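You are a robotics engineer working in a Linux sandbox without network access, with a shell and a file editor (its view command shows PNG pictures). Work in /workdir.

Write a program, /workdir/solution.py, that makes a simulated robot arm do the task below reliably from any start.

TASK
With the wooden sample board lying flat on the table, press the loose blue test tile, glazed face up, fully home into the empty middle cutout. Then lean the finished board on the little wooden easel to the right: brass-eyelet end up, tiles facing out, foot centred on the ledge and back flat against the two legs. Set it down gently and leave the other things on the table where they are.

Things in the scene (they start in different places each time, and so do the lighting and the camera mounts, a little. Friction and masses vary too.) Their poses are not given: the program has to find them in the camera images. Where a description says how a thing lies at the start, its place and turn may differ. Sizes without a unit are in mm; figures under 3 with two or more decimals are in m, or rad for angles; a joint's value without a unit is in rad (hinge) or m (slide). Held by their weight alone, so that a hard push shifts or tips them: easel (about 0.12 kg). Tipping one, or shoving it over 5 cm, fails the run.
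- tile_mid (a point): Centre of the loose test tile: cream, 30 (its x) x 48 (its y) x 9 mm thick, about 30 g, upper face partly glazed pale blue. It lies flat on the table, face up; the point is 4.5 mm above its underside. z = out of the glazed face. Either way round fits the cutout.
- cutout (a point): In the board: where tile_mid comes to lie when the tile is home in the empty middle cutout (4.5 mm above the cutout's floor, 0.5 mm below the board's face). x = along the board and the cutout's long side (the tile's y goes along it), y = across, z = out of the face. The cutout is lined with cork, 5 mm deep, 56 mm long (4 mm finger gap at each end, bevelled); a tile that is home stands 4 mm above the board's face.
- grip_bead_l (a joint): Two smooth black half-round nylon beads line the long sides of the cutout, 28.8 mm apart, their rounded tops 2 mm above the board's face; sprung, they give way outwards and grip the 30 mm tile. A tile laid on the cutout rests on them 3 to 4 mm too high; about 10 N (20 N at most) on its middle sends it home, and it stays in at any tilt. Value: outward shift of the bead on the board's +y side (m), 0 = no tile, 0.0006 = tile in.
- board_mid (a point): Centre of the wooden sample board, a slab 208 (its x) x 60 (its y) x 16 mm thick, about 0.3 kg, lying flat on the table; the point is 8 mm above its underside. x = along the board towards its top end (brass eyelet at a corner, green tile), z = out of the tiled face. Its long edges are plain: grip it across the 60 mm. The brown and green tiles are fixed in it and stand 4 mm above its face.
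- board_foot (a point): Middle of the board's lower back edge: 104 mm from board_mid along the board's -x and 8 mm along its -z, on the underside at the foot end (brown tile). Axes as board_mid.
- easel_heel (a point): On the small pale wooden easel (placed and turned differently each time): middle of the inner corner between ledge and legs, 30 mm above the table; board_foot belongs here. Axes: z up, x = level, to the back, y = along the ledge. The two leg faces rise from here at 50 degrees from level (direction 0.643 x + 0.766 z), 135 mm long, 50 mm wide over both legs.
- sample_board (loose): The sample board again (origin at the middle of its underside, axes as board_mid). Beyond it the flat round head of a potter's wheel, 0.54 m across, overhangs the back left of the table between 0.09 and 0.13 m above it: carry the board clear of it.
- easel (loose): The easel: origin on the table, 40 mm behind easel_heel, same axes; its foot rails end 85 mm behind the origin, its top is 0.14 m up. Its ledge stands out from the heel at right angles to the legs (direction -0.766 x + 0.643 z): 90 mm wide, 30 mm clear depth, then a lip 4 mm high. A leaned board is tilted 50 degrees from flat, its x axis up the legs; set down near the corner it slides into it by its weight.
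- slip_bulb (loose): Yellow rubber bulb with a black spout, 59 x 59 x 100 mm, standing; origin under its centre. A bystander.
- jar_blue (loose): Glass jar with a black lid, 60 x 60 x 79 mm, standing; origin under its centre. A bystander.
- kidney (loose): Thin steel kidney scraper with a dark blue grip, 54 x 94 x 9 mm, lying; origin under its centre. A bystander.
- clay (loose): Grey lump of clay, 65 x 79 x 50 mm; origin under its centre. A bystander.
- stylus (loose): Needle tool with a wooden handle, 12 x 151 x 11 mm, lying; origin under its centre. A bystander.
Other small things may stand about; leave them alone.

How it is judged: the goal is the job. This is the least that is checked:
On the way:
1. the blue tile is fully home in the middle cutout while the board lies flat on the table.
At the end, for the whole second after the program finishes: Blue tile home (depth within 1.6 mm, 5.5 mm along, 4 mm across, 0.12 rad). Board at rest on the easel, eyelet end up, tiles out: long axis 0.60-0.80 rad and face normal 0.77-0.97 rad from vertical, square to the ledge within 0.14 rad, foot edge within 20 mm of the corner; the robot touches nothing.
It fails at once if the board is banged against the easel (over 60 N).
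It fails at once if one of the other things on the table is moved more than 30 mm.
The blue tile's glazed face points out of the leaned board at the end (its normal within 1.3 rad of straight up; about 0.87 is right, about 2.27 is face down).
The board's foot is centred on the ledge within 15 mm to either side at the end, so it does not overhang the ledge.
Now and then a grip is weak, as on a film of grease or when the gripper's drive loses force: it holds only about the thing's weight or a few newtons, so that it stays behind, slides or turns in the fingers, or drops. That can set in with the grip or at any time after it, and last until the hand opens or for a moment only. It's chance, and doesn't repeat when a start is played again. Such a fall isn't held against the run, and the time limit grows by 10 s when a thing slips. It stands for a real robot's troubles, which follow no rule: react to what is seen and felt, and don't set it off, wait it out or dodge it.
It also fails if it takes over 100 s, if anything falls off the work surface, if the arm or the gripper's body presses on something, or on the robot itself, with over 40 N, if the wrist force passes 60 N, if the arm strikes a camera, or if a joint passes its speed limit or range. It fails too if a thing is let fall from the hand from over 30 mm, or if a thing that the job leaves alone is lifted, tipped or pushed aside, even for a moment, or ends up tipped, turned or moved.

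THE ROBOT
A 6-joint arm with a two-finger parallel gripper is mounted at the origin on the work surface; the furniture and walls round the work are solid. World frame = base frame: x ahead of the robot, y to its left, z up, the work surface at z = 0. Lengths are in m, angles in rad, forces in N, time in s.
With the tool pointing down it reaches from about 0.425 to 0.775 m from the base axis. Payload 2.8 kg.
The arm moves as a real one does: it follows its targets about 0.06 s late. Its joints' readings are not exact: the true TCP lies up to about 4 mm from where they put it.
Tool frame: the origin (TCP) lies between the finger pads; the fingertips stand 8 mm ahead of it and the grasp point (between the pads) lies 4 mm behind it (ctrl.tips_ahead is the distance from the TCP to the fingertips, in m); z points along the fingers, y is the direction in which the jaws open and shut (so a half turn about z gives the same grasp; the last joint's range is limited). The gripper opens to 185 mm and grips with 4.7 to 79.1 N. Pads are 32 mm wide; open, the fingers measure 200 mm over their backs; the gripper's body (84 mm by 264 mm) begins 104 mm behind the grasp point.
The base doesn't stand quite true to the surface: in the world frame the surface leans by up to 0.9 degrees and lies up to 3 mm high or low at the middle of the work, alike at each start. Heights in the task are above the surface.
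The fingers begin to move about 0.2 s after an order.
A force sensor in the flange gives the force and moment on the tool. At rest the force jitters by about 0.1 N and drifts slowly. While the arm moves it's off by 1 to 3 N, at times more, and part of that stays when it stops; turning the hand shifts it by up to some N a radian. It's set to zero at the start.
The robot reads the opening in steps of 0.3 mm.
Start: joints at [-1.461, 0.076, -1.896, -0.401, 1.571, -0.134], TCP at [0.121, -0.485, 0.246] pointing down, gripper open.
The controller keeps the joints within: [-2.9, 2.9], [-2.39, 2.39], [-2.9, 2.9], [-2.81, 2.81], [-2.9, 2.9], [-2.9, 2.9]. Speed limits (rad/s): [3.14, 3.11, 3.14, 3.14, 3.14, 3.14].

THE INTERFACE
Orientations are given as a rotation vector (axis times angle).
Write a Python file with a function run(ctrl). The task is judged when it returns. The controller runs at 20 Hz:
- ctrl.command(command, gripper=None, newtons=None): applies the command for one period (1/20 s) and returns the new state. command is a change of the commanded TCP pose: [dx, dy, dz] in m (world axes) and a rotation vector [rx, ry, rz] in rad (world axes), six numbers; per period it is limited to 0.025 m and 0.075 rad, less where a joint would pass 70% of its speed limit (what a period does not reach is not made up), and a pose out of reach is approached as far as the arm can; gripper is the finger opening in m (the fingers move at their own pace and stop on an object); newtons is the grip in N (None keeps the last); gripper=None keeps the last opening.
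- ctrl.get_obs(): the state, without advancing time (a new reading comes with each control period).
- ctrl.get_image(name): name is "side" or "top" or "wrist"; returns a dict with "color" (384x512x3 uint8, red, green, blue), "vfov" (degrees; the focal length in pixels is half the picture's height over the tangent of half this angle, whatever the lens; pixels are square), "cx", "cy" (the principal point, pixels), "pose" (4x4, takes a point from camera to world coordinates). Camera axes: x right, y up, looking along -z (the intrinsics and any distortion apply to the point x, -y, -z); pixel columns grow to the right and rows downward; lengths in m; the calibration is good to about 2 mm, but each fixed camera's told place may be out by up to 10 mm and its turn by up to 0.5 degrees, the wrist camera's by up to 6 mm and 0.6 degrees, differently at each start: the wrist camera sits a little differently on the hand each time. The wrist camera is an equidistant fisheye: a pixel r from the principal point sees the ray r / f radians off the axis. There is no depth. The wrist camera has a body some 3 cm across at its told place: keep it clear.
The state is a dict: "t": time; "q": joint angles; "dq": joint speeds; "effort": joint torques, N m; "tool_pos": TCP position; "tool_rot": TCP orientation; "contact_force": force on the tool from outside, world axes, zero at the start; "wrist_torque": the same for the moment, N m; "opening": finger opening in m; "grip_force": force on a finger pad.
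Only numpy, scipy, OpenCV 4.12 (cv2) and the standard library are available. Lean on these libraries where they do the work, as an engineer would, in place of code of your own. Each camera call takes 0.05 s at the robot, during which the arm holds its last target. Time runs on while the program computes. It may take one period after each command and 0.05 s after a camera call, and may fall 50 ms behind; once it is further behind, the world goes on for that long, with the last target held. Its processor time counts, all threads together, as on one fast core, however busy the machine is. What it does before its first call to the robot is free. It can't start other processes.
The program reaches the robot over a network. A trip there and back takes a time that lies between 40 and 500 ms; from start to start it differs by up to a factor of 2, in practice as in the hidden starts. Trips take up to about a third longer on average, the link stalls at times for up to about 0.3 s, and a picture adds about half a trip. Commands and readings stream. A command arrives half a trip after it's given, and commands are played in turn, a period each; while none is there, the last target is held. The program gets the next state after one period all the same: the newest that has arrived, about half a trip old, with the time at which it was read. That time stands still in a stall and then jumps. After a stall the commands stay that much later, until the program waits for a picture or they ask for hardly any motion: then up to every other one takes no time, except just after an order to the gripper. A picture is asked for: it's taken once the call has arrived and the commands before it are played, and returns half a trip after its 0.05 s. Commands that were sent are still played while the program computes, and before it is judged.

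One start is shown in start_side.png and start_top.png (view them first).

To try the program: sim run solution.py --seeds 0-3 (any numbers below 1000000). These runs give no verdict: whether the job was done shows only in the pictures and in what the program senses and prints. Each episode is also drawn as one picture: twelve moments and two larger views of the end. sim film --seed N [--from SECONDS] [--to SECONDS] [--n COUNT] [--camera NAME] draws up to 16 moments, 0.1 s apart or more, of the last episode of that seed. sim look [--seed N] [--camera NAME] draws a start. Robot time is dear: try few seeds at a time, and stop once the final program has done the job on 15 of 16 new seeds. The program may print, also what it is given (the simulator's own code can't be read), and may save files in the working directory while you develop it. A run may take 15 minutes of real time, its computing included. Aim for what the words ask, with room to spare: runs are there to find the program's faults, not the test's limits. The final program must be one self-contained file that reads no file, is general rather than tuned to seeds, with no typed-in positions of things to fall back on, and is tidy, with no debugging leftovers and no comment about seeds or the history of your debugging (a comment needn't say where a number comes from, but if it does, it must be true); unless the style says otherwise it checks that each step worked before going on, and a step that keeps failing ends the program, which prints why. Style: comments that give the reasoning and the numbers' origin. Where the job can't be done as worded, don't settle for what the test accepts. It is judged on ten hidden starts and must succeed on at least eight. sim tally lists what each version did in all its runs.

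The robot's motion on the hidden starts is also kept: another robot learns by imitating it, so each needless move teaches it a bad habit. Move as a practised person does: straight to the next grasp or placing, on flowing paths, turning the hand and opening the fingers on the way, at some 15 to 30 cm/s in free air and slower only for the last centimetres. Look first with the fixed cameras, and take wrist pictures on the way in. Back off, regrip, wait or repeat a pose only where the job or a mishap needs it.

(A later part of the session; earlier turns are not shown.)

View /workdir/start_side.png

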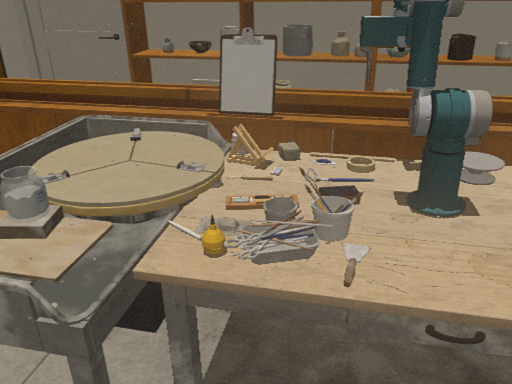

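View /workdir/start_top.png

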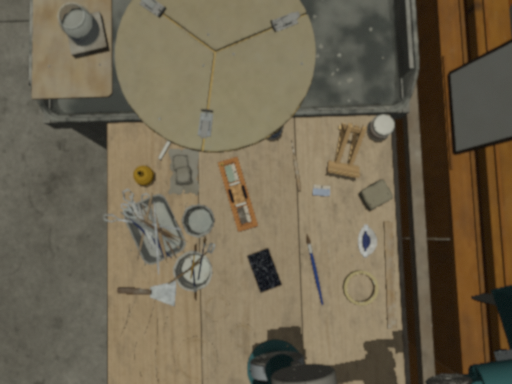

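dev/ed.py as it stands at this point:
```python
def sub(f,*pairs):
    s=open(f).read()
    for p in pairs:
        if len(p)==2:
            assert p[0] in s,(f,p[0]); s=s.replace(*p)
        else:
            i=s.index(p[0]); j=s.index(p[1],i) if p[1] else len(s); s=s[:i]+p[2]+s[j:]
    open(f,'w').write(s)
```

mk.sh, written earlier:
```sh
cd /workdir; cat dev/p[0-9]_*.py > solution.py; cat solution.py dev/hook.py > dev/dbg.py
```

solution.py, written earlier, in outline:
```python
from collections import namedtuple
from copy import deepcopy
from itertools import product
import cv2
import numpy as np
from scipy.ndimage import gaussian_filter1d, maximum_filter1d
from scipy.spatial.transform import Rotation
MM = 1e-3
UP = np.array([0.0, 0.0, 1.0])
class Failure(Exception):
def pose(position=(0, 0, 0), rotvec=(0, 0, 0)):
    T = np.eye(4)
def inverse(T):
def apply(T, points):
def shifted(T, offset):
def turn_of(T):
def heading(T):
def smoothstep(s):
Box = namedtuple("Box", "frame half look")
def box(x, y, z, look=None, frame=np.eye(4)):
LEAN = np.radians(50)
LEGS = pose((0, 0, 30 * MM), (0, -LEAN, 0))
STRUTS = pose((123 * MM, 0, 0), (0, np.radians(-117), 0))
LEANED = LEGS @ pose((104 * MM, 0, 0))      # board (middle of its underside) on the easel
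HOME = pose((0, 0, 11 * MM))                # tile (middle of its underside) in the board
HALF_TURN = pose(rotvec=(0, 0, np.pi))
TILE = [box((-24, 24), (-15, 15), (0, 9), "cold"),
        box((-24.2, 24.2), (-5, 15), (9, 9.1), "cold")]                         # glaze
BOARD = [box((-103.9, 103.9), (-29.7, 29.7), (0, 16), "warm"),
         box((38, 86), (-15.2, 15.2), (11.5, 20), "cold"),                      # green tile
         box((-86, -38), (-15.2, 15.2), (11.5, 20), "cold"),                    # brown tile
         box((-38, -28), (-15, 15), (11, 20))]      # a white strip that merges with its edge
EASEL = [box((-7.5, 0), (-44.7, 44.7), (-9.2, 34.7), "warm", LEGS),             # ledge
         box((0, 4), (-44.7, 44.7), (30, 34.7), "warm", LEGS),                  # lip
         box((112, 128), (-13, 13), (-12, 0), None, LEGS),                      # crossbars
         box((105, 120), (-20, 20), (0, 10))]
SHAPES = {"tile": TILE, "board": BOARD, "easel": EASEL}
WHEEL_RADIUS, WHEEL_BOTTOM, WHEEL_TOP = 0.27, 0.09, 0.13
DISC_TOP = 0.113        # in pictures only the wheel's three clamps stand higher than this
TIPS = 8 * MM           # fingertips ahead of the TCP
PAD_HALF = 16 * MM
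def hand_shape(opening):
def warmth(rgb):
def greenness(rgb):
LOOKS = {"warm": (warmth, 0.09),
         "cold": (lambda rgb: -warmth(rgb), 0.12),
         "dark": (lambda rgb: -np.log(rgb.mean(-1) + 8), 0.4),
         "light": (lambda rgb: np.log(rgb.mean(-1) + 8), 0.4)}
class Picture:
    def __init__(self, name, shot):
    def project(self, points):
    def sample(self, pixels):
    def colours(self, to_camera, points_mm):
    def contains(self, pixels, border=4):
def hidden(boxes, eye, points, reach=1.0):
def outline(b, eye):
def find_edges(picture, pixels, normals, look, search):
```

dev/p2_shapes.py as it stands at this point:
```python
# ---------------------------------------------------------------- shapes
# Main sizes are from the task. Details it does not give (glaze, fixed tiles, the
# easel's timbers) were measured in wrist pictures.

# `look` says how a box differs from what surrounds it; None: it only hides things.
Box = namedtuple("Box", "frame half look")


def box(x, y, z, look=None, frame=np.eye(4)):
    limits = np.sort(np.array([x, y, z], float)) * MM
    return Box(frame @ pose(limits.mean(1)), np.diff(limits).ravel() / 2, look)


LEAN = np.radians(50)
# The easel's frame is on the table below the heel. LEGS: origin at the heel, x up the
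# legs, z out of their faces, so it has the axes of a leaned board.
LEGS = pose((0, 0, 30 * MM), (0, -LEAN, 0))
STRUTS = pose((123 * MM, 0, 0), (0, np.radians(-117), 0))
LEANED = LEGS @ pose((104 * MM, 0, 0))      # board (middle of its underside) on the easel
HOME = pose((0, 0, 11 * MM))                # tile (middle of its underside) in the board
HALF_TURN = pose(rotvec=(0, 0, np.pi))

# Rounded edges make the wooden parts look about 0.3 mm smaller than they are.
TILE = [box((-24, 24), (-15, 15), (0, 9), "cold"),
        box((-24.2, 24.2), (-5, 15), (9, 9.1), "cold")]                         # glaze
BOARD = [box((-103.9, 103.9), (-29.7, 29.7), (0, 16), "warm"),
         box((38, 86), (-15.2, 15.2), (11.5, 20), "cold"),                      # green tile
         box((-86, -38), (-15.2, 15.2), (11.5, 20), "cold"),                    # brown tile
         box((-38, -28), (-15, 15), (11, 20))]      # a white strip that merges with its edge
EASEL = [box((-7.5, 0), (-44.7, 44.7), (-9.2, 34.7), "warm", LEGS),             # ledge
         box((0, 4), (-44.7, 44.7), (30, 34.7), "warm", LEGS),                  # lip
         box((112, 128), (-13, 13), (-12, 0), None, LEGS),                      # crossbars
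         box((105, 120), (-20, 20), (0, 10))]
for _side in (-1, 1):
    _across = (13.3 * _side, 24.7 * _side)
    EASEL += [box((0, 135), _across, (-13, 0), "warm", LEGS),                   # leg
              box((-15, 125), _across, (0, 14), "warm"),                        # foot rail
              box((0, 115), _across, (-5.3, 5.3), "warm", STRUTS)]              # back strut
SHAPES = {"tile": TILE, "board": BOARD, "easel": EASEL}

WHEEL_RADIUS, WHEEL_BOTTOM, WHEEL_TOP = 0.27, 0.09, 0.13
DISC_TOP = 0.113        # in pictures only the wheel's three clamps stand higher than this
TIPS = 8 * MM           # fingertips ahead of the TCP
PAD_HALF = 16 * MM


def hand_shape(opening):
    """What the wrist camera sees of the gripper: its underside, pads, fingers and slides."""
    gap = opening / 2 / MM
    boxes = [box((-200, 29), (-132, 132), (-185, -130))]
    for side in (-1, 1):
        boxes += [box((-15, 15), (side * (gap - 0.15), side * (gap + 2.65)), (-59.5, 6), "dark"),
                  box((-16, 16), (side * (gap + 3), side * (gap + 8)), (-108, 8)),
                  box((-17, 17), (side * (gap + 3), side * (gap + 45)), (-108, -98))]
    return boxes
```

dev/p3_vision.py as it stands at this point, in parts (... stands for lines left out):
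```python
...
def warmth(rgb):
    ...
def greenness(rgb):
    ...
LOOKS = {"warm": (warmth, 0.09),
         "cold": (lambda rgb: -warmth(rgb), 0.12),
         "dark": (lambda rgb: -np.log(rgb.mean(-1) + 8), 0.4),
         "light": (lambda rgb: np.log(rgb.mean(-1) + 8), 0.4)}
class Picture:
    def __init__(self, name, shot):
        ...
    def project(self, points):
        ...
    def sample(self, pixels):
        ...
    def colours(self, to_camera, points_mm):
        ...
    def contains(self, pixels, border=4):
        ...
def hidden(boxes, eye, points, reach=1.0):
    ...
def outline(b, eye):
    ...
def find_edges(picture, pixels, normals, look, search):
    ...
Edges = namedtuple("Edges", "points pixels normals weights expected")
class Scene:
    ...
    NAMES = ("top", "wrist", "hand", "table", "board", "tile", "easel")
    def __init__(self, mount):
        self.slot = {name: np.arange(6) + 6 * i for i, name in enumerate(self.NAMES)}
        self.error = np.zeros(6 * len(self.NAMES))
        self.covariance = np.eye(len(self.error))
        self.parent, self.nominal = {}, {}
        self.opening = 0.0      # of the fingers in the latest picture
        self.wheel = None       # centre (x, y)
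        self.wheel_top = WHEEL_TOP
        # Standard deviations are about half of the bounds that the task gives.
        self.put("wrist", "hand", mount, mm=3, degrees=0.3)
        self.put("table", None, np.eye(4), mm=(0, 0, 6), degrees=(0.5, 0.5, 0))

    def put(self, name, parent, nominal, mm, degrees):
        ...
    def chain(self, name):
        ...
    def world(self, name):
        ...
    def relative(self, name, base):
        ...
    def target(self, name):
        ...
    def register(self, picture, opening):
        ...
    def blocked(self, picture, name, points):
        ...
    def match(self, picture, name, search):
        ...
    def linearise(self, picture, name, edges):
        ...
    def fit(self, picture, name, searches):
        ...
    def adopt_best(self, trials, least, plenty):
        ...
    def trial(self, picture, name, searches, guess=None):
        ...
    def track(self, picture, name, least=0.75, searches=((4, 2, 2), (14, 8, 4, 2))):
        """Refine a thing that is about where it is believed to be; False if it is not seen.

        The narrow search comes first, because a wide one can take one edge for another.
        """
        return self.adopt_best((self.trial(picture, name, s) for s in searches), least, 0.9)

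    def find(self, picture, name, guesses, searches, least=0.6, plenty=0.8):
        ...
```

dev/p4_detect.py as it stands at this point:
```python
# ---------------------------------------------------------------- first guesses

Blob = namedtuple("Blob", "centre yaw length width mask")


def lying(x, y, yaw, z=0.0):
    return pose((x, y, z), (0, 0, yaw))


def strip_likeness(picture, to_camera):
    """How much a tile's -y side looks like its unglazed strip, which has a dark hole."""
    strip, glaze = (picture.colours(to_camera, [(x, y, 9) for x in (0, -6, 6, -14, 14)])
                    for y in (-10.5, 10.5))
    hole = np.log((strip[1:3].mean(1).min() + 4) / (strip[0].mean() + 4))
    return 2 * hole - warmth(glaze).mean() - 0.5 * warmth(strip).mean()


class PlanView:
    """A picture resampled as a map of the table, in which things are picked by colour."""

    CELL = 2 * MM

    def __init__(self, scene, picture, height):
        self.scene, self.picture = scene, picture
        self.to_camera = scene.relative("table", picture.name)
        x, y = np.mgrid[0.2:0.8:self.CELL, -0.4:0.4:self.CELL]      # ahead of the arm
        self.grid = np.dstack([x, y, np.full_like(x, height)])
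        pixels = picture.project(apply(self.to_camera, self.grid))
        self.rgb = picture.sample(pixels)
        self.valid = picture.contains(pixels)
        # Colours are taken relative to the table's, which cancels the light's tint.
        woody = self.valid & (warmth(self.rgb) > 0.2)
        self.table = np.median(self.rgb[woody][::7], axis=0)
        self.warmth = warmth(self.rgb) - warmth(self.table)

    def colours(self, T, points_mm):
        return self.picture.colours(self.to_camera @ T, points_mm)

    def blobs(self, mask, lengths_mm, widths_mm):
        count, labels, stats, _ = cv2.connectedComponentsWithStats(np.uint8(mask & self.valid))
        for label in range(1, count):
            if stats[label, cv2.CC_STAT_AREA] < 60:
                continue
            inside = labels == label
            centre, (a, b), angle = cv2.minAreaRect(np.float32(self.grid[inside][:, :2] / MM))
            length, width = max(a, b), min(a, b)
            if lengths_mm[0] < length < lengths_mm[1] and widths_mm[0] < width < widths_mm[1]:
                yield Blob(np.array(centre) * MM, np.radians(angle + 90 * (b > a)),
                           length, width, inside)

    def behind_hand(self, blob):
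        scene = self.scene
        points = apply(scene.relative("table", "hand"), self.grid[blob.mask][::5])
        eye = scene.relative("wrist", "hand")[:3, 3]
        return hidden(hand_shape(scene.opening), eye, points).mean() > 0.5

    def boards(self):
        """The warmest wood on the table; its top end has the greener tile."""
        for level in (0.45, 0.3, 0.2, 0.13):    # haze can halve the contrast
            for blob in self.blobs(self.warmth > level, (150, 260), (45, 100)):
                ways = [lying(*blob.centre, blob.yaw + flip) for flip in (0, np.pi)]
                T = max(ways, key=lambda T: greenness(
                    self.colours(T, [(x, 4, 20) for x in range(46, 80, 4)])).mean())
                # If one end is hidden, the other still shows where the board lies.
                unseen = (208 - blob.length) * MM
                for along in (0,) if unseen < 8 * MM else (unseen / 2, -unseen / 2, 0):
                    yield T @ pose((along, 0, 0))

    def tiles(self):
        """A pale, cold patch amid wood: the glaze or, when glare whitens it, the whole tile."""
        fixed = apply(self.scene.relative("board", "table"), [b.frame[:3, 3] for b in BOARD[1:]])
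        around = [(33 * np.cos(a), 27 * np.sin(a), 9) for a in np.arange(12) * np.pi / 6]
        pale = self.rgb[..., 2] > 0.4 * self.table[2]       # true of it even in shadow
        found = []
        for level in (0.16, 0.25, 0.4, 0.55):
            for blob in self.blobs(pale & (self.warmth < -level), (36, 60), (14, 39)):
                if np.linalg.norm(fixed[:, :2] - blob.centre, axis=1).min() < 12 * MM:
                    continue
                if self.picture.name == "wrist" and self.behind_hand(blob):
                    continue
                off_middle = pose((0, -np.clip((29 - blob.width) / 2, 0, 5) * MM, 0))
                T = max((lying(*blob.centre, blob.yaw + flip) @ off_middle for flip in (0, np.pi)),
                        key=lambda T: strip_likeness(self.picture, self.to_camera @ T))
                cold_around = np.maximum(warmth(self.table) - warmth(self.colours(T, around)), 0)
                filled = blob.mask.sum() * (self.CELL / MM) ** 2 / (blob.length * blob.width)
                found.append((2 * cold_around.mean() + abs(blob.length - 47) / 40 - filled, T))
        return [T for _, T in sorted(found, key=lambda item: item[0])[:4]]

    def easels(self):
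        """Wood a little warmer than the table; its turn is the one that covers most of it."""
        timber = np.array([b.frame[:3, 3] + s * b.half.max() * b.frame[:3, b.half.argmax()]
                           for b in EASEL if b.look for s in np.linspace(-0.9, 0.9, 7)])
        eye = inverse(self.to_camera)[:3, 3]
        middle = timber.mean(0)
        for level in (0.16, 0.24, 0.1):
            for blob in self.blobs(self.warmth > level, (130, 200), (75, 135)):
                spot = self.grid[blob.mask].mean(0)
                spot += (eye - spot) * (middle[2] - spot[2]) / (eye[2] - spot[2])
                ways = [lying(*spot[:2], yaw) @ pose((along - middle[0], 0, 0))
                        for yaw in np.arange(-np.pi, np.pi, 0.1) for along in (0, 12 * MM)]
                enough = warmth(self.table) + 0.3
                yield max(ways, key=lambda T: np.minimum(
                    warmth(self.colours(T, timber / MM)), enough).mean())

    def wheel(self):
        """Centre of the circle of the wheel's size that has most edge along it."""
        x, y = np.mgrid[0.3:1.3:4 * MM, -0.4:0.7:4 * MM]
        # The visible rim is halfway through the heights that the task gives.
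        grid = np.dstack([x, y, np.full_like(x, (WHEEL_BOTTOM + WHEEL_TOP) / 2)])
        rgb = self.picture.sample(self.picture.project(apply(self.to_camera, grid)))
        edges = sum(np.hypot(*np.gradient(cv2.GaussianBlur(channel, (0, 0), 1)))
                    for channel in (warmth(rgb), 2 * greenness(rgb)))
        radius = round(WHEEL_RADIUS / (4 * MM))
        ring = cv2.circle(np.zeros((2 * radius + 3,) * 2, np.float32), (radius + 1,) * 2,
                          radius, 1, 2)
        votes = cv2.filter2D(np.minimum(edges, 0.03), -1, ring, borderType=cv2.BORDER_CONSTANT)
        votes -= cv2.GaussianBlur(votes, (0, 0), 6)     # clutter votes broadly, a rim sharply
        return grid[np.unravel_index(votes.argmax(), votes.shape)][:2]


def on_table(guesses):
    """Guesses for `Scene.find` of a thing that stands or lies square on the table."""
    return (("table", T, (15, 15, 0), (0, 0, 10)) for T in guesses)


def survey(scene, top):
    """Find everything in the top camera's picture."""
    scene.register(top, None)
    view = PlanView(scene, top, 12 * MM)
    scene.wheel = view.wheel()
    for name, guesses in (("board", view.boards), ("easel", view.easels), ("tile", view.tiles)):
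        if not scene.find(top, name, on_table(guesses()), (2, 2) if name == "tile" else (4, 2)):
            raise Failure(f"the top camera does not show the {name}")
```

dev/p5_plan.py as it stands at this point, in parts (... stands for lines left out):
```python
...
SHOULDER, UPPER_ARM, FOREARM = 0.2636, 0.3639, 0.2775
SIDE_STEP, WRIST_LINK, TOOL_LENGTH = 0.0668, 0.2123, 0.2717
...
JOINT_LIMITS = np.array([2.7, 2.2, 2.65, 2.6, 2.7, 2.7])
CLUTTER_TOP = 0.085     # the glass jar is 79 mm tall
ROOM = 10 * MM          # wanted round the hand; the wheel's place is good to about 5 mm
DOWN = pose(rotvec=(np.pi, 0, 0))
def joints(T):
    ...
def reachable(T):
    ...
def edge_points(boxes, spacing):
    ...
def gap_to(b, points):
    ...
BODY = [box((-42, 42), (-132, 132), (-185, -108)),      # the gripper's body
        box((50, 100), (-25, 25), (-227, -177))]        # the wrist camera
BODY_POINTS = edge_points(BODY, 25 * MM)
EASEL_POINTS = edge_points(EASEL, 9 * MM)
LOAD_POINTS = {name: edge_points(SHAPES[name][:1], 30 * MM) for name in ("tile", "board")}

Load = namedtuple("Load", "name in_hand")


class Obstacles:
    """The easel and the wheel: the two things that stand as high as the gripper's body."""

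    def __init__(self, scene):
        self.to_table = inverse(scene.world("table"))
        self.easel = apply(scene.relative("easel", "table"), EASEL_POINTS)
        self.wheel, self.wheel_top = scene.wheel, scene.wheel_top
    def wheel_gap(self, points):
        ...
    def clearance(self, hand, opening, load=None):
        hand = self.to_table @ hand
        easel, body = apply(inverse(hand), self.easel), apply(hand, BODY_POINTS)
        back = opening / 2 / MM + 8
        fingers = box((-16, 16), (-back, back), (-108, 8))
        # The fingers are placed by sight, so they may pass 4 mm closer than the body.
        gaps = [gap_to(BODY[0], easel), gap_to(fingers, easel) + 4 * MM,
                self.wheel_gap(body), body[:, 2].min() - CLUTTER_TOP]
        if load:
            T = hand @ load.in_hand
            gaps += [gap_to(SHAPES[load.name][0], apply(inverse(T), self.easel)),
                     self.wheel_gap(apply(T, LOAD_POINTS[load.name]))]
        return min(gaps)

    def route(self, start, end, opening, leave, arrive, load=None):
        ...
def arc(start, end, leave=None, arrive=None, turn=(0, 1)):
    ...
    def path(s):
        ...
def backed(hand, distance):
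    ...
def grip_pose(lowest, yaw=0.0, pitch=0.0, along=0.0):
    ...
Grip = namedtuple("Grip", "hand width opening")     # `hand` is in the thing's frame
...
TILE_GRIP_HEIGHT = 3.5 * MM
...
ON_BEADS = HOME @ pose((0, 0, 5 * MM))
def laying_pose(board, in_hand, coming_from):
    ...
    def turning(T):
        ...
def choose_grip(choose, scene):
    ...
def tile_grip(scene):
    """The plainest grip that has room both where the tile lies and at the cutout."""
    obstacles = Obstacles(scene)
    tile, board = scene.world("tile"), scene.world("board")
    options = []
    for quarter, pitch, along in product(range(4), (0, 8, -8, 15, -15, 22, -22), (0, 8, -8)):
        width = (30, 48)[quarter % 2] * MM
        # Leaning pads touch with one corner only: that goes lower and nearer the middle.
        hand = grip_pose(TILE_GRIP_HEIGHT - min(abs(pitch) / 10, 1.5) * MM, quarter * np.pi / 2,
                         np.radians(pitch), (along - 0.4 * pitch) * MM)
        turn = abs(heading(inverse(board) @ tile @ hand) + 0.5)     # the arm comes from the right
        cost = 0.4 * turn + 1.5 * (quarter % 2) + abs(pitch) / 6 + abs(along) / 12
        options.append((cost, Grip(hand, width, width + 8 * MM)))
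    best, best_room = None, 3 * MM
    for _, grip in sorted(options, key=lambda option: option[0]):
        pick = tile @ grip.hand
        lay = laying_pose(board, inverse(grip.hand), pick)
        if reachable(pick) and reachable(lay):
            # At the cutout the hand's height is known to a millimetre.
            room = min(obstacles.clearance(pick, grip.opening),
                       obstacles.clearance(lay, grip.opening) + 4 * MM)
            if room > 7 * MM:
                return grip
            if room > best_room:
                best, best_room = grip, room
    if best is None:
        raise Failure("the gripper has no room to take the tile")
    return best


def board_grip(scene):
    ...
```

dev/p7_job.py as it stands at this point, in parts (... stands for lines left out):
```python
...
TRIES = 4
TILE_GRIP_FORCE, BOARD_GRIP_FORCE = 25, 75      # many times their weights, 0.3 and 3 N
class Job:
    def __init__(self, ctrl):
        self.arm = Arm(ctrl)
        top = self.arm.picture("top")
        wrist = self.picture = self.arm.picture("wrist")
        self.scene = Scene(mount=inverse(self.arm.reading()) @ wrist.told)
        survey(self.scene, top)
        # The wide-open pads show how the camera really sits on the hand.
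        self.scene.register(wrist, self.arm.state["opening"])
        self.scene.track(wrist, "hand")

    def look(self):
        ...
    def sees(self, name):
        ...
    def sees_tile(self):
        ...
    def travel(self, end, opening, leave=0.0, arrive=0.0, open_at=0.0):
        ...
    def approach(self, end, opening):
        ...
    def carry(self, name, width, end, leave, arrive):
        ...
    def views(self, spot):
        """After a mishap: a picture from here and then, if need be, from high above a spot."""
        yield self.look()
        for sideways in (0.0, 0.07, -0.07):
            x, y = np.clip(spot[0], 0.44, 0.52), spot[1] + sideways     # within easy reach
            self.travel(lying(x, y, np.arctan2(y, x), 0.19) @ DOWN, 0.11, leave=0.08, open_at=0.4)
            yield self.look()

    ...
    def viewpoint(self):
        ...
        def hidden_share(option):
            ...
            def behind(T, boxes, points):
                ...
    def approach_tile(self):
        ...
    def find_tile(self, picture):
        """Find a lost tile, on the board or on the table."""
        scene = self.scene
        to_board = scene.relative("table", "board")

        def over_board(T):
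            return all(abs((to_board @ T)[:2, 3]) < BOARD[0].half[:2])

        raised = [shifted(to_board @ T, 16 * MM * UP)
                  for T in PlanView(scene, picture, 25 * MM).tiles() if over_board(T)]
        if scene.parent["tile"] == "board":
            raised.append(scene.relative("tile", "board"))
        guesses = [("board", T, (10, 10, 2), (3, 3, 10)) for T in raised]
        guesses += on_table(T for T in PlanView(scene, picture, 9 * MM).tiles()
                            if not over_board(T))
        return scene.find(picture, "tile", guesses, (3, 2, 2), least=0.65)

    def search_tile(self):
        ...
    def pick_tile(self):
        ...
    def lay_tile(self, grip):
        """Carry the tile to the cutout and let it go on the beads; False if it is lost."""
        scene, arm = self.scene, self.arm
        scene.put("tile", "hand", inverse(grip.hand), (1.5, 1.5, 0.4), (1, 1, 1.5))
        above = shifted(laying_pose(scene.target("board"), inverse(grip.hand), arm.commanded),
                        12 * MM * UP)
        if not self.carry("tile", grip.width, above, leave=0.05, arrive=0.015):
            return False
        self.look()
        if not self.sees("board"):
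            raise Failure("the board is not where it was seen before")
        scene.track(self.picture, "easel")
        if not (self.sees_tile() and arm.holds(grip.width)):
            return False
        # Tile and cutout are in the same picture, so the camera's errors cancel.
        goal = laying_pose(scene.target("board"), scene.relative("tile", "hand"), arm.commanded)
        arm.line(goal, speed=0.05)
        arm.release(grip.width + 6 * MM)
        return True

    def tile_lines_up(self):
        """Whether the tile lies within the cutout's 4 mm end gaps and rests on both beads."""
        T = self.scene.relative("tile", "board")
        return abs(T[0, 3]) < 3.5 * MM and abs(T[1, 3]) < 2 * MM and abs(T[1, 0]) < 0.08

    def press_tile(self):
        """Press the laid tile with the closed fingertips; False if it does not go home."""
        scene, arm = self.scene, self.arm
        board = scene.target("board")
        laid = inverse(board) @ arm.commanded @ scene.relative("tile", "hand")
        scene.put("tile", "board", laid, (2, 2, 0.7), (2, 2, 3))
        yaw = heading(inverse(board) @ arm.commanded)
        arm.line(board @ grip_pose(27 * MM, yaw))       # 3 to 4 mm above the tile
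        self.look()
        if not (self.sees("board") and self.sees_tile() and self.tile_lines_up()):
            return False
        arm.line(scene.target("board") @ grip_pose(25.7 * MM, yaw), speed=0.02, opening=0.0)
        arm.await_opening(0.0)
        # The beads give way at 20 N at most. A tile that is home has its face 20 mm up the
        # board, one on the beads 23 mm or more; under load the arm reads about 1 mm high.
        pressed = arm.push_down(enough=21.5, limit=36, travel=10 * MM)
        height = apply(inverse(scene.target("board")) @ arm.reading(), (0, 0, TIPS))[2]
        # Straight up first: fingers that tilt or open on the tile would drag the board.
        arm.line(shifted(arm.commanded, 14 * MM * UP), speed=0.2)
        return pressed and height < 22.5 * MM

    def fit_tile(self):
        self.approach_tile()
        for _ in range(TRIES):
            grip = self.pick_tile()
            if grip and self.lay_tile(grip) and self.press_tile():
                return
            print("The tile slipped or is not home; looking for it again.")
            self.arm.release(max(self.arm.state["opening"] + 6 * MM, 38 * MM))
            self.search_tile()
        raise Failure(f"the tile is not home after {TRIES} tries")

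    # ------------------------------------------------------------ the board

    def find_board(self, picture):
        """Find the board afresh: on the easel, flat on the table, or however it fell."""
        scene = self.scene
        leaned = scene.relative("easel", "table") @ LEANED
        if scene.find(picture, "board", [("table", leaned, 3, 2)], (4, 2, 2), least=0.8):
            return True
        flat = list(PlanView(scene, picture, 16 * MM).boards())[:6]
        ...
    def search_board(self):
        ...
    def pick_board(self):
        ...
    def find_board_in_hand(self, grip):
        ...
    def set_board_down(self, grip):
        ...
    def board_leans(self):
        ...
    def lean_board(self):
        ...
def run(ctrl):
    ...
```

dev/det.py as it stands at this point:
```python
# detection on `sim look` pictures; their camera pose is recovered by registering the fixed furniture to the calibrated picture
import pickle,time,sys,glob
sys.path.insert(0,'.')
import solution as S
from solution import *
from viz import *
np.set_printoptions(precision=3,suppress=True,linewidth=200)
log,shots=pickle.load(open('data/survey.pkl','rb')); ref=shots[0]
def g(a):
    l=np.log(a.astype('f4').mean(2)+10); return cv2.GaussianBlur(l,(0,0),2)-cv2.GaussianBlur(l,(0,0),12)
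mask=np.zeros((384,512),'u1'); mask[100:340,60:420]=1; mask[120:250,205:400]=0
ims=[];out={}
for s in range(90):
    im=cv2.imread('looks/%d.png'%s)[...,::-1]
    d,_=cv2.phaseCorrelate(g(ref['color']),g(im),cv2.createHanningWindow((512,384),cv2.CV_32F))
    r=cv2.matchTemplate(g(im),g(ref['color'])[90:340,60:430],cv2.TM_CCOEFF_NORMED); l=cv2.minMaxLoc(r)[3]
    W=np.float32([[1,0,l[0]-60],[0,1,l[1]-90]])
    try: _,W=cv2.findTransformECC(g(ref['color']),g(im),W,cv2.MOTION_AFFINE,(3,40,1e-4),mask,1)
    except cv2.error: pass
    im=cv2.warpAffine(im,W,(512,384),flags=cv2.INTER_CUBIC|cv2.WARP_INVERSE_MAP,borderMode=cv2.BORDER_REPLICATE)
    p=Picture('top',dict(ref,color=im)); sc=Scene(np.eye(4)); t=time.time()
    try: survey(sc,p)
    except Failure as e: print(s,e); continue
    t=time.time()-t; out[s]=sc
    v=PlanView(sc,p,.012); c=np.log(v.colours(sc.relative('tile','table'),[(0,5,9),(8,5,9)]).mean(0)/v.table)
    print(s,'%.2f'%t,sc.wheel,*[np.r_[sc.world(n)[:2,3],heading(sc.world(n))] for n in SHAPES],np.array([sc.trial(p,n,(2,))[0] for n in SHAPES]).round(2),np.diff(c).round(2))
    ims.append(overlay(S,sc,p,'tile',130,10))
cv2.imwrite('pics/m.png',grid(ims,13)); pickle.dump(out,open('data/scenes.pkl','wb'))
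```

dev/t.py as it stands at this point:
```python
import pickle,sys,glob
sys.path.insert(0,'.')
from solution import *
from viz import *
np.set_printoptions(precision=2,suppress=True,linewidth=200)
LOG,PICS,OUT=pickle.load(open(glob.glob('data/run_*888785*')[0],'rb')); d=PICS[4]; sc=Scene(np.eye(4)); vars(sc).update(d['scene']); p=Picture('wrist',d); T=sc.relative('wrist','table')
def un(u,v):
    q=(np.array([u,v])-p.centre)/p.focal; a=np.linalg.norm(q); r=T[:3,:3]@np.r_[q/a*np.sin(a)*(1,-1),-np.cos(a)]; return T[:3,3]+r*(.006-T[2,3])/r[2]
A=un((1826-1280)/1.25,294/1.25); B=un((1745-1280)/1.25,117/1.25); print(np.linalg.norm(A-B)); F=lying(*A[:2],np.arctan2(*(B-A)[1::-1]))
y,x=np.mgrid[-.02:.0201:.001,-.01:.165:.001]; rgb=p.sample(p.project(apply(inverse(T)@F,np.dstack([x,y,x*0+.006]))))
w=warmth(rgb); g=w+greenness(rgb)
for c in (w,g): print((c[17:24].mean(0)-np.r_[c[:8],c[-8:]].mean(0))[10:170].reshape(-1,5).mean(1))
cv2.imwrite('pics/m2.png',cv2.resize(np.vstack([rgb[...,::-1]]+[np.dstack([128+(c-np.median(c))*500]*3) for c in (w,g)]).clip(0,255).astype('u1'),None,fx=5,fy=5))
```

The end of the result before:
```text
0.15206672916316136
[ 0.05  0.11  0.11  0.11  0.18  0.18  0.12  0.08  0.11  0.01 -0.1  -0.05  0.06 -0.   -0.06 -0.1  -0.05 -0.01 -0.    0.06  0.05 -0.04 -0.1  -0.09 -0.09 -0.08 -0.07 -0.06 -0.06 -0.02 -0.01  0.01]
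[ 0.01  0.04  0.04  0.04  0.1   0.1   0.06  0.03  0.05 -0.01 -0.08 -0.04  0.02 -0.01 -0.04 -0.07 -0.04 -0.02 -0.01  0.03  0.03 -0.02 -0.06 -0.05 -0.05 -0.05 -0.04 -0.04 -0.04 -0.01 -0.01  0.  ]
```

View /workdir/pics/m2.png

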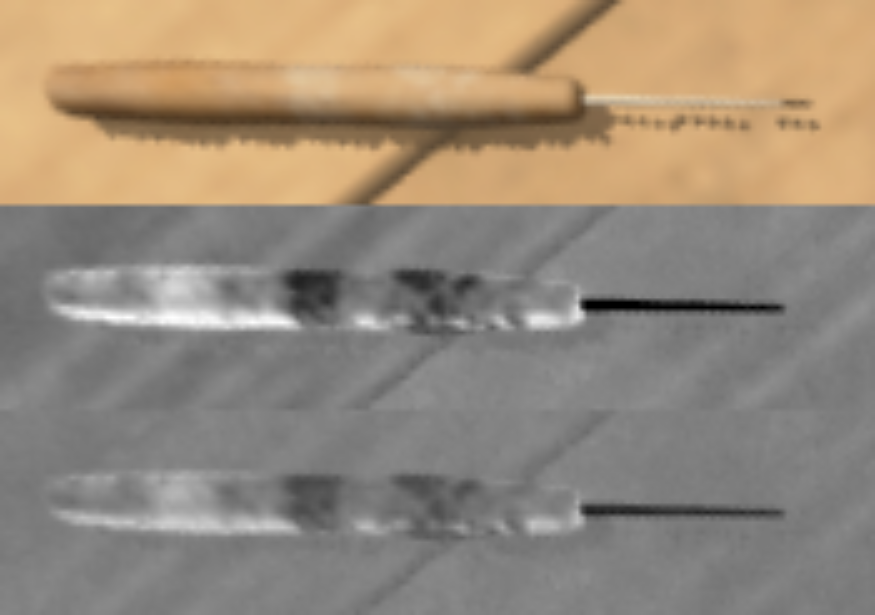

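```bash
cd /workdir; python3 - <<'E'
import sys; sys.path.insert(0,'dev')
from ed import sub
sub('dev/p2_shapes.py',("WHEEL_RADIUS, WHEEL_B",'''# The stylus's warmth over the table's, every 5 mm from its butt to its needle's point.
STYLUS_WARMTH = np.array([5, 11, 11, 11, 18, 18, 12, 8, 11, 1, -10, -5, 6, 0, -6, -10, -5, -1, 0,
                          6, 5, -4, -10, -9, -9, -8, -7, -6, -6, -2]) / 100

WHEEL_RADIUS, WHEEL_B'''))
sub('dev/p3_vision.py',("        self.wheel_top = WHEEL_TOP\n","        self.wheel_top = WHEEL_TOP\n        self.clutter = None     # points on small things round the tile, in the top camera's frame\n"),
("for s in searches), least, 0.9)","for s in searches), least, 0.96)"))
sub('dev/p4_detect.py',
('''                T = max((lying(*blob.centre, blob.yaw + flip) @ off_middle''','''    def easels''','''                ways = [lying(*blob.centre, blob.yaw + flip) @ off_middle for flip in (0, np.pi)]
                ways.sort(key=lambda T: -strip_likeness(self.picture, self.to_camera @ T))
                cold_around = warmth(self.table) - warmth(self.colours(ways[0], around))
                filled = blob.mask.sum() * (self.CELL / MM) ** 2 / (blob.length * blob.width)
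                misfit = 2 * np.maximum(cold_around, 0).mean() + abs(blob.length - 47) / 40 - filled
                found.append((misfit, ways))
        return [T for _, ways in sorted(found, key=lambda item: item[0])[:4] for T in ways]

'''),
("    def wheel(","    def wheel(",'''    def stylus(self, spot):
        """Points on the stylus if it lies near a spot.

        It has nearly the table's colour, so it is found by the pattern along its length.
        """
        other_things = cv2.dilate(np.uint8(np.abs(self.warmth) > 0.2), np.ones((5, 5)))
        faint = np.float32(self.warmth * (1 - other_things))
        weight = cv2.GaussianBlur(np.float32(1 - other_things), (0, 0), 6) + 1e-3
        faint = (faint - cv2.GaussianBlur(faint, (0, 0), 6) / weight) * (1 - other_things)
        along = np.arange(-6, 152, 2)
        pattern = np.float32(np.outer(
            np.interp(along, 2.5 + 5 * np.arange(len(STYLUS_WARMTH)), STYLUS_WARMTH, 0, 0),
            (0, 0, 0.2, 0.6, 0.9, 1, 0.9, 0.6, 0.2, 0, 0)))
        best, best_score = None, 0.55       # bare table scores below this
        for yaw in np.radians(np.arange(0, 360, 3)):
            window = lying(*spot[:2], yaw) @ pose((-0.21, -0.07, 0))
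            origin = (window[:2, 3] - self.grid[0, 0, :2]) / self.CELL
            strip = cv2.warpAffine(faint, np.c_[window[1::-1, 1::-1], origin[::-1]], (70, 210),
                                   flags=cv2.INTER_LINEAR | cv2.WARP_INVERSE_MAP)
            _, score, _, (column, row) = cv2.minMaxLoc(
                cv2.matchTemplate(strip, pattern, cv2.TM_CCORR) / np.linalg.norm(pattern)
                / np.sqrt(cv2.matchTemplate(strip ** 2, np.ones_like(pattern), cv2.TM_CCORR) + 0.1))
            if score > best_score:
                best_score = score
                best = window @ pose(self.CELL * np.array([row + 3, column + 5, 0]))
        self.score = best_score
        if best is None:
            return np.zeros((0, 3))
        handle = [(x, y, 10) for x in range(2, 108, 3) for y in (-5, 0, 5)]
        return apply(best, MM * np.array(handle + [(x, 0, 7) for x in range(0, 152, 3)]))

    def clutter(self):
        """Points on whatever lies round the tile, where the fingertips must not come down."""
        scene = self.scene
        tile = scene.relative("tile", "table")
        points = self.grid[np.abs(self.warmth) > 0.25]
        beyond = np.abs(apply(inverse(tile), points)[:, :2]) - TILE[0].half[:2]
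        points = points[(beyond.max(1) > 4 * MM) & (beyond.max(1) < 30 * MM)]     # 4: its blur
        # The easel has its own model; here its upper parts would seem to lie on the table.
        points = points[~hidden([b._replace(half=b.half + 5 * MM) for b in EASEL],
                                scene.relative(self.picture.name, "easel")[:3, 3],
                                apply(scene.relative("table", "easel"), points), np.inf)]
        return apply(self.to_camera, np.vstack([points, self.stylus(tile[:3, 3])]))

'''),
('''does not show the {name}")
''','''does not show the {name}")
    scene.clutter = PlanView(scene, top, 8 * MM).clutter()
'''))
sub('dev/p5_plan.py',
("        back = opening / 2 / MM + 8\n        fingers = box((-16, 16), (-back, back), (-108, 8))\n",""),("gap_to(fingers, easel)","gap_to(fingers(opening), easel)"),
("class Obstacles:",'''def fingers(opening):
    """Both fingers and the space between them."""
    back = opening / 2 / MM + 7.5
    return box((-16, 16), (-back, back), (-108, 8))


class Obstacles:'''),
('''    options = []
    for quarter''','''        width = (30''','''    clutter = apply(scene.world("top"), scene.clutter)
    options = []
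    for quarter, pitch, along in product(range(4), (0, 8, -8, 15, -15, 22, -22, 28, -28),
                                         (0, 6, -6, 12, -12)):
'''),("width + 8 * MM)))","width + 7 * MM)))"),
('''            if room > 7 * MM:''','''            if len(clutter):    # 2.5 mm is room enough beside the fingertips
                beside = gap_to(fingers(grip.opening), apply(inverse(pick), clutter))
                room = min(room, beside + 4.5 * MM)
            if room > 7 * MM:'''))
sub('dev/p7_job.py',('self.scene.track(wrist, "hand")','''if not self.scene.track(wrist, "hand", 0.45, searches=((14, 8, 4, 2), (8, 4, 2, 2))):
            raise Failure("the wrist camera does not show the finger pads")'''),
("    def press_tile(","        self.look()\n        if not (self.sees(\"board\")",'''    def press_tile(self):
        """Press the laid tile with the closed fingertips; False if it does not go home."""
        scene, arm = self.scene, self.arm
        board = scene.target("board")
        yaw = np.round(heading(inverse(board) @ arm.commanded) / (np.pi / 2)) * np.pi / 2
        ready = board @ grip_pose(27 * MM, yaw)         # 3 to 4 mm above the tile
        if np.linalg.norm((ready - arm.commanded)[:3, 3]) > 0.03:
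            self.approach(shifted(ready, 15 * MM * UP), arm.state["opening"])
        arm.follow(arc(arm.commanded, ready, leave=4 * MM * UP), speed=0.1)
'''),
('''        arm.release(grip.width + 6 * MM)
''','''        arm.release(grip.width + 6 * MM)
        laid = inverse(scene.target("board")) @ goal @ scene.relative("tile", "hand")
        scene.put("tile", "board", shifted(laid, -1.5 * MM * UP), (2, 2, 0.7), (2, 2, 3))
'''),("travel=10 * MM","travel=14 * MM"),
("least=0.65)","least=0.65, plenty=0.95)"),
("    def fit_tile(","        raise Failure(f\"the tile is not home",'''    def fit_tile(self):
        arm = self.arm
        self.approach_tile()
        fell_into_place = False
        for _ in range(TRIES):
            laid = fell_into_place or ((grip := self.pick_tile()) and self.lay_tile(grip))
            if laid and self.press_tile():
                return
            print("The tile is not home." if laid else "The tile slipped.", "Looking for it again.")
            arm.release(max(arm.state["opening"] + 6 * MM, 38 * MM))
            # Lift clear, so that the fingers neither touch nor hide it.
            arm.line(shifted(arm.commanded, 25 * MM * UP), speed=0.2)
            self.search_tile()
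            fell_into_place = not laid and self.tile_lines_up()
'''))
sub('dev/det.py',("v=PlanView(sc,p,.012); c=np.log(v.colours(sc.relative('tile','table'),[(0,5,9),(8,5,9)]).mean(0)/v.table)","v=PlanView(sc,p,.008); v.clutter(); c=[0,v.score]"),
("    ims.append(overlay(S,sc,p,'tile',130,10))","""    q=p.project(sc.relative('tile','top')[:3,3]); M=np.array([[2.2,0,90-2.2*q[0]],[0,2.2,90-2.2*q[1]]]); o=cv2.warpAffine(im[...,::-1],M,(180,180))
    for u in p.project(sc.clutter)[::2]: cv2.circle(o,tuple(int(a) for a in np.round(M@[*u,1])),0,(0,0,255))
    ims.append(cv2.putText(o,'%d %.2f'%(s,v.score),(2,12),0,.45,(255,0,0)))"""),("grid(ims,13)","grid(ims,11)"),("for s in range(90)","for s in [*range(90),201,207]"))
E
for s in 201 207; do f=$(sim look --seed $s --camera top | cut -d' ' -f2); mv $f looks/$s.png; done
sh dev/mk.sh; python3 dev/det.py > data/det.txt; grep -c show data/det.txt; tail -2 data/det.txt; cp data/plan.txt data/plan0.txt; python3 dev/plan.py > data/plan.txt; grep -vE 'w30 p-?0 a-?0 ' data/plan.txt | cut -c1-110; grep '\*\*' data/plan.txt
```

View /workdir/pics/m.png

```text
0
201 0.14 [0.876 0.132] [ 0.607 -0.11   3.126] [0.511 0.075 0.046] [ 0.467 -0.167 -0.309] [0.92 0.96 0.96] [0.78]
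207 0.12 [0.88  0.144] [ 0.409 -0.11   0.205] [0.497 0.096 0.045] [ 0.54  -0.181 -0.361] [1.   0.96 0.9 ] [0.74]
0.0005157388304093402
-2.5719547318202225
2 w48 p-0 a-0 room 8 6 [-2.1  -1.22  0.21] [-1.37] top 0.050 [0. 0. 0.] t0.05 | p18 a-2 room 12 7 [-2.11 -1.93
5 w48 p-0 a-0 room 31 6 [-2.52 -1.57  1.1 ] [1.72] top 0.047 [0.   0.01 0.04] t0.06 | p18 a-2 room 16 7 [-2.44
9 w48 p-0 a-0 room 12 6 [-2.38 -1.44 -0.19] [1.45] top 0.046 [0.   0.01 0.04] t0.06 | p18 a-2 room 20 7 [-2.38
13 w30 p15 a2 room 11 18 [-1.6  -0.61 -0.66] [0.14] top 0.051 [-0.    0.01  0.  ] t0.09 | p18 a-2 room 11 7 [-
19 w48 p-0 a6 room 12 6 [-2.09 -1.22  1.54] [1.76] top 0.045 [-0.    0.    0.01] t0.11 | p16 a-26 room 6 7 [-2
21 w48 p8 a16 room 12 23 [-1.55 -0.83  1.37] [1.71] top 0.047 [0.   0.01 0.  ] t0.20 | p12 a-2 room 11 7 [-2.3
25 w48 p-0 a-12 room 35 8 [-2.34 -1.4   1.39] [1.49] top 0.049 [0.   0.01 0.04] t0.08 | p18 a-2 room 20 7 [-2.
32 w48 p-0 a-0 room 13 6 [-1.95 -1.12  1.56] [1.58] top 0.111 [0.   0.   0.04] t0.12 | p18 a-2 room 11 7 [-2.3
34 w30 p-0 a-6 room 34 51 [-2.33 -1.39  0.35] [-0.12] top 0.051 [0.   0.01 0.  ] t0.04 | p18 a-2 room 20 7 [-2
39 w48 p15 a19 room 8 16 [-1.9  -0.86  0.94] [1.57] top 0.050 [0. 0. 0.] t0.24 | p18 a-2 room 20 7 [-2.11 -1.9
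41 w48 p-0 a-0 room 11 6 [-2.05 -1.18  0.16] [1.39] top 0.050 [0.   0.01 0.04] t0.07 | p18 a-2 room 20 7 [-2.0
49 w30 p-0 a6 room 23 51 [-2.38 -1.43  0.6 ] [0.02] top 0.051 [-0.  0.  0.] t0.05 | p18 a-2 room 20 7 [-2.5  -
50 w48 p-0 a-0 room 10 6 [-2.22 -1.31  0.77] [1.24] top 0.049 [0.   0.01 0.04] t0.07 | p18 a-2 room 20 7 [-2.3
52 w48 p-0 a-0 room 15 6 [-2.51 -1.55  0.34] [-1.37] top 0.050 [0.   0.01 0.  ] t0.05 | p14 a-10 room 12 7 [-2
53 w48 p8 a-2 room 9 6 [-1.89 -1.05 -1.39] [-1.66] top 0.049 [-0.    0.01  0.04] t0.11 | p18 a-2 room 20 7 [-2
54 w48 p-0 a6 room 11 6 [-2.14 -1.25  0.07] [1.17] top 0.046 [-0.    0.    0.04] t0.07 | p18 a-2 room 20 7 [-2
55 w48 p-0 a6 room 35 6 [-2.32 -1.39  1.52] [1.77] top 0.046 [-0.    0.01  0.04] t0.08 | p16 a-2 room 14 7 [-2
61 w48 p-0 a-0 room 12 6 [-2.16 -1.26  0.2 ] [1.45] top 0.050 [0.   0.01 0.04] t0.06 | p18 a-2 room 20 7 [-2.1
66 w30 p-0 a12 room 7 51 [-2.23 -1.32  1.39] [-0.08] top 0.050 [0.   0.01 0.  ] t0.05 | p18 a-2 room 20 7 [-2.
75 w48 p-0 a-0 room 9 16 [-2.07 -1.2   1.12] [1.55] top 0.046 [0.   0.01 0.  ] t0.06 | p18 a-2 room 20 7 [-2.4
76 w30 p-0 a12 room 13 51 [-2.12 -1.24 -0.26] [-0.13] top 0.047 [-0.  0.  0.] t0.05 | p18 a-2 room 20 7 [-2.09
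78 w48 p-0 a-0 room 23 6 [-2.03 -1.17  1.23] [1.24] top 0.046 [-0.    0.01  0.04] t0.07 | p18 a-2 room 20 7 [-
83 w30 p22 a11 room 7 22 [-2.25 -1.15  1.19] [0.1] top 0.051 [0.   0.01 0.  ] t0.12 | p18 a-2 room 20 7 [-2.29
84 w48 p-0 a-0 room 18 6 [-2.29 -1.37  0.03] [1.29] top 0.046 [0.   0.01 0.04] t0.07 | p18 a-2 room 20 7 [-2.2
87 w48 p-0 a-0 room 11 6 [-1.97 -1.14 -1.55] [-1.52] top 0.152 [0.   0.01 0.02] t0.20 | p18 a-2 room 20 7 [-2.
201 w30 p-0 a-12 room 7 44 [-1.76 -0.99 -0.27] [-0.03] top 0.046 [0.   0.01 0.  ] t0.26 | p18 a-2 room 20 7 [-
```

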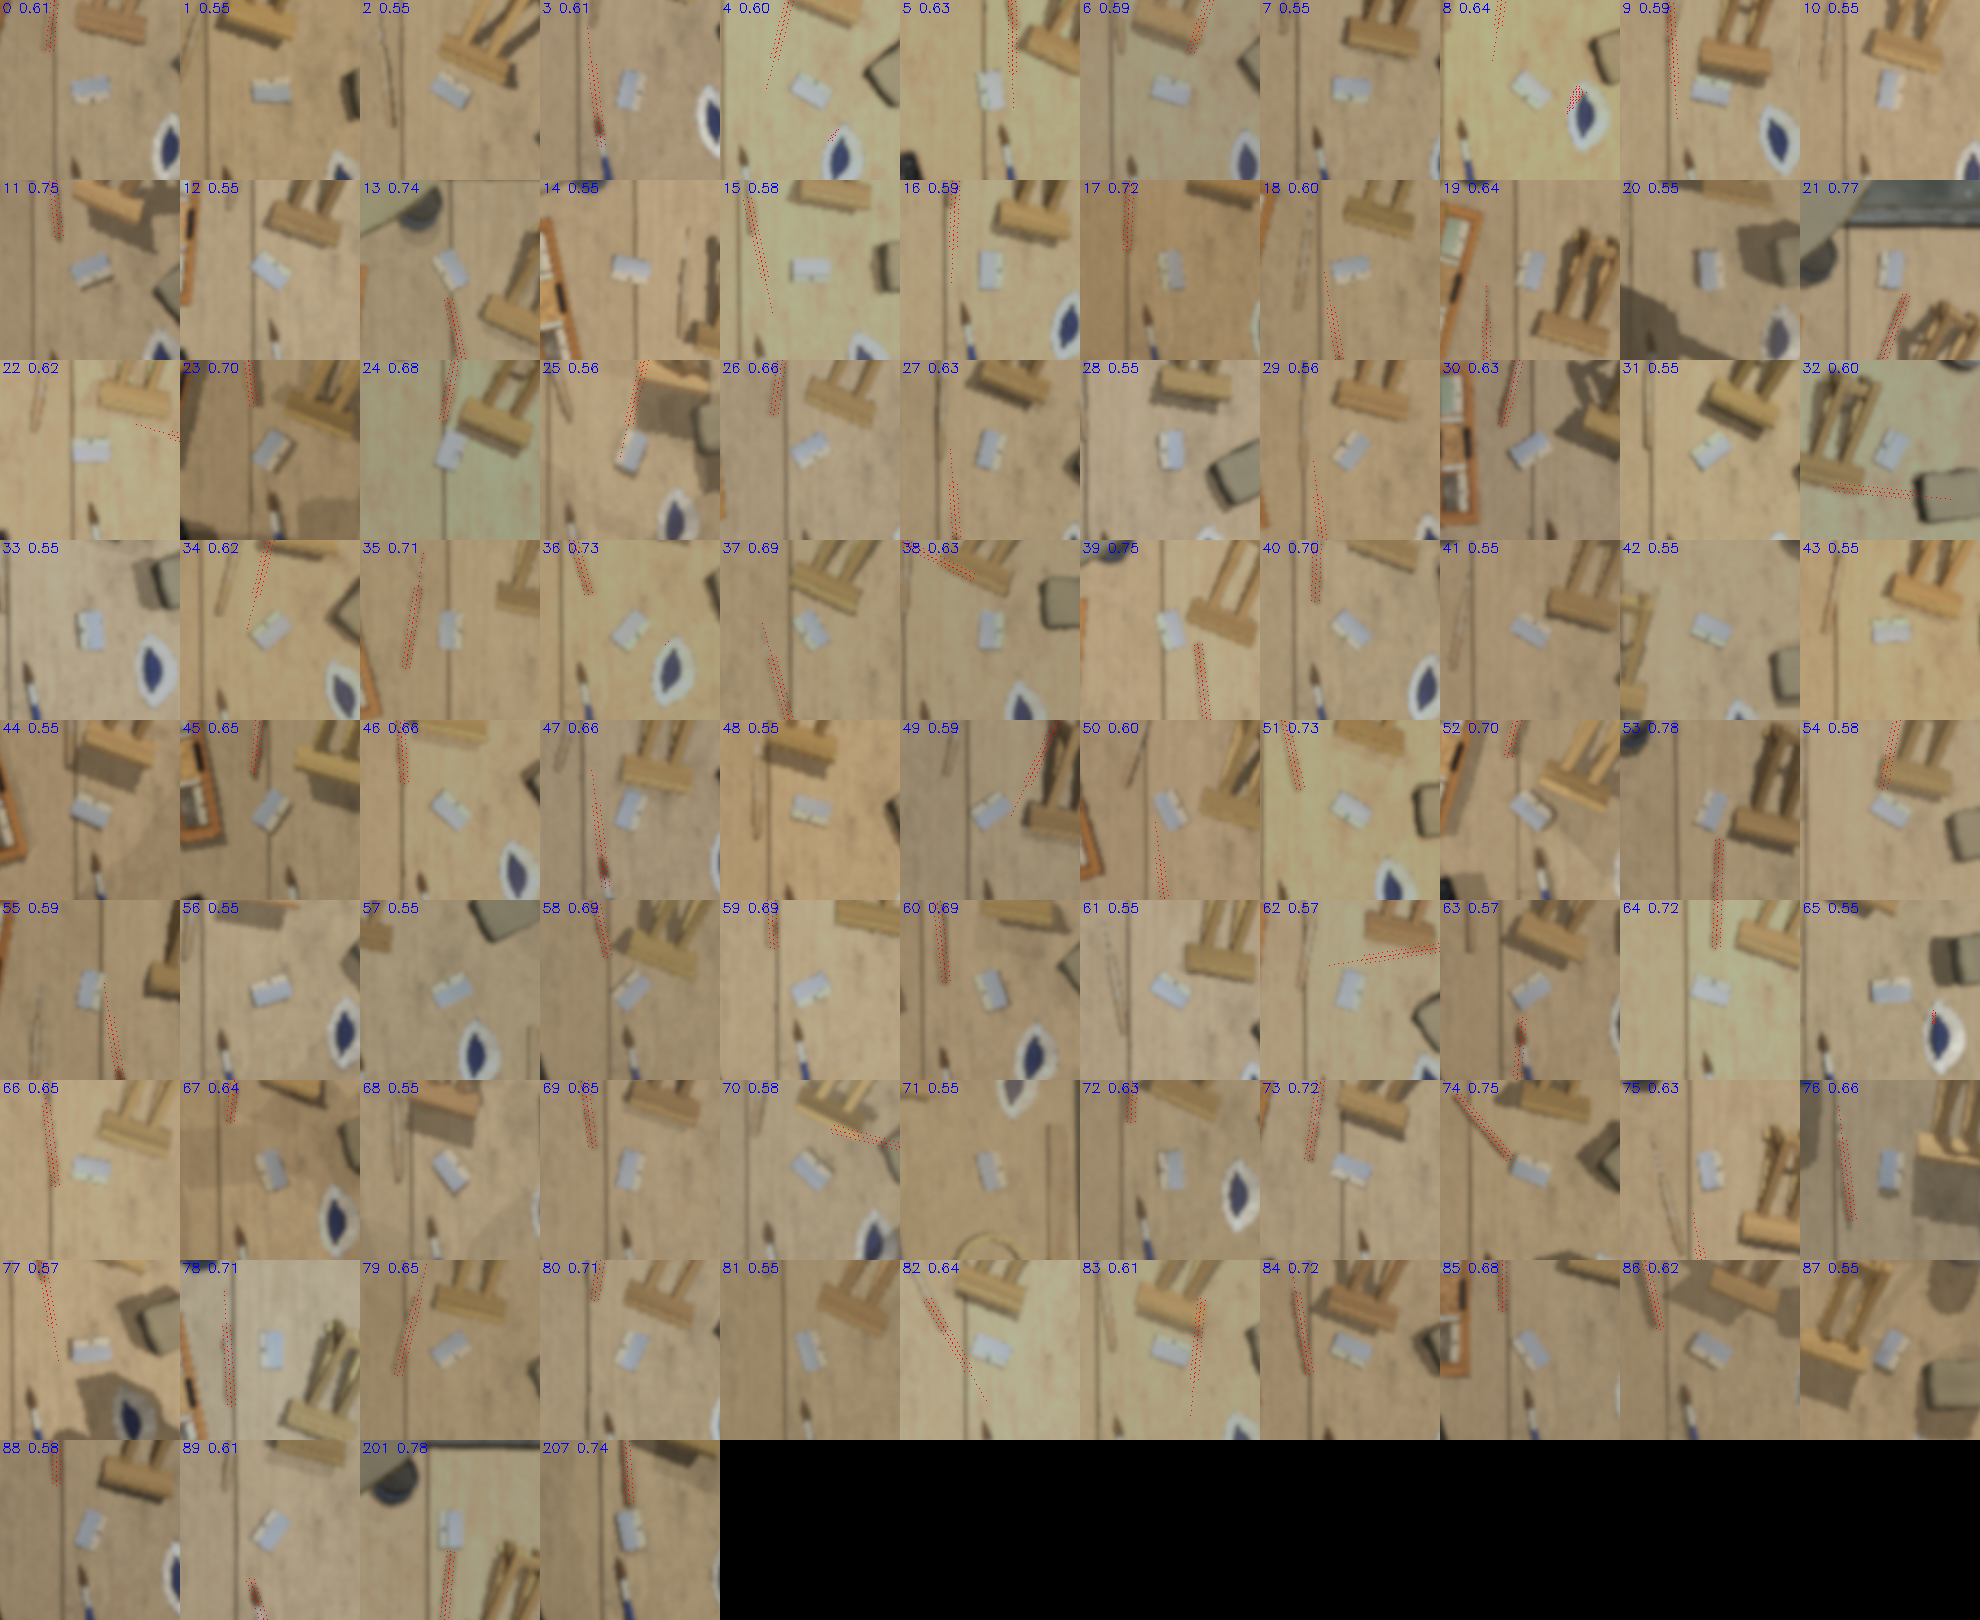

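```bash
cd /workdir; sed -i "s/t=time.time()-t; out\[s\]=sc/t=time.time()-t; out[s]=sc; PP[s]=p/; s/^ims=\[\];out={}/ims=[];out={};PP={}/" dev/det.py; echo "pickle.dump(PP,open('data/tops.pkl','wb'))" >> dev/det.py; python3 dev/det.py >/dev/null; cat > dev/t.py <<'E'
import pickle,sys,glob
sys.path.insert(0,'.')
from solution import *
np.set_printoptions(precision=2,suppress=True,linewidth=200)
SC=pickle.load(open('data/scenes.pkl','rb')); PP=pickle.load(open('data/tops.pkl','rb')); A=[]
for s in SC:
    v=PlanView(SC[s],PP[s],.008); P=v.stylus(SC[s].relative('tile','table')[:3,3])
    if v.score>=.68:
        a,b=P[-51],P[-1]; F=lying(*a[:2],np.arctan2(*(b-a)[1::-1])); y,x=np.mgrid[-.02:.0201:.001,-.01:.165:.001]
        rgb=PP[s].sample(PP[s].project(apply(v.to_camera@F,np.dstack([x,y,x*0+.008])))); w=warmth(rgb); A.append(np.clip(w-np.median(w),-.2,.2))
m=np.median(A,0); print(len(A),(m[19:22].mean(0)[10:160].reshape(-1,5).mean(1)*100).round().astype(int).tolist(), m[10:31:2,25:45].mean(1)*100)
cv2.imwrite('pics/m2.png',cv2.resize((128+900*np.vstack([m]+[a[10:31] for a in A[:14]])).clip(0,255).astype('u1'),None,fx=3,fy=3))
E
python3 dev/t.py
```

View /workdir/pics/m2.png

```text
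25 [3, 5, 6, 6, 7, 10, 9, 5, 2, -1, -7, -6, -2, -1, -4, -6, -5, -2, 0, 2, 2, -3, -7, -7, -6, -6, -5, -4, -3, -1] [0.21 1.7  4.23 6.41 7.51 7.71 7.66 6.73 5.13 2.9  0.98]
```

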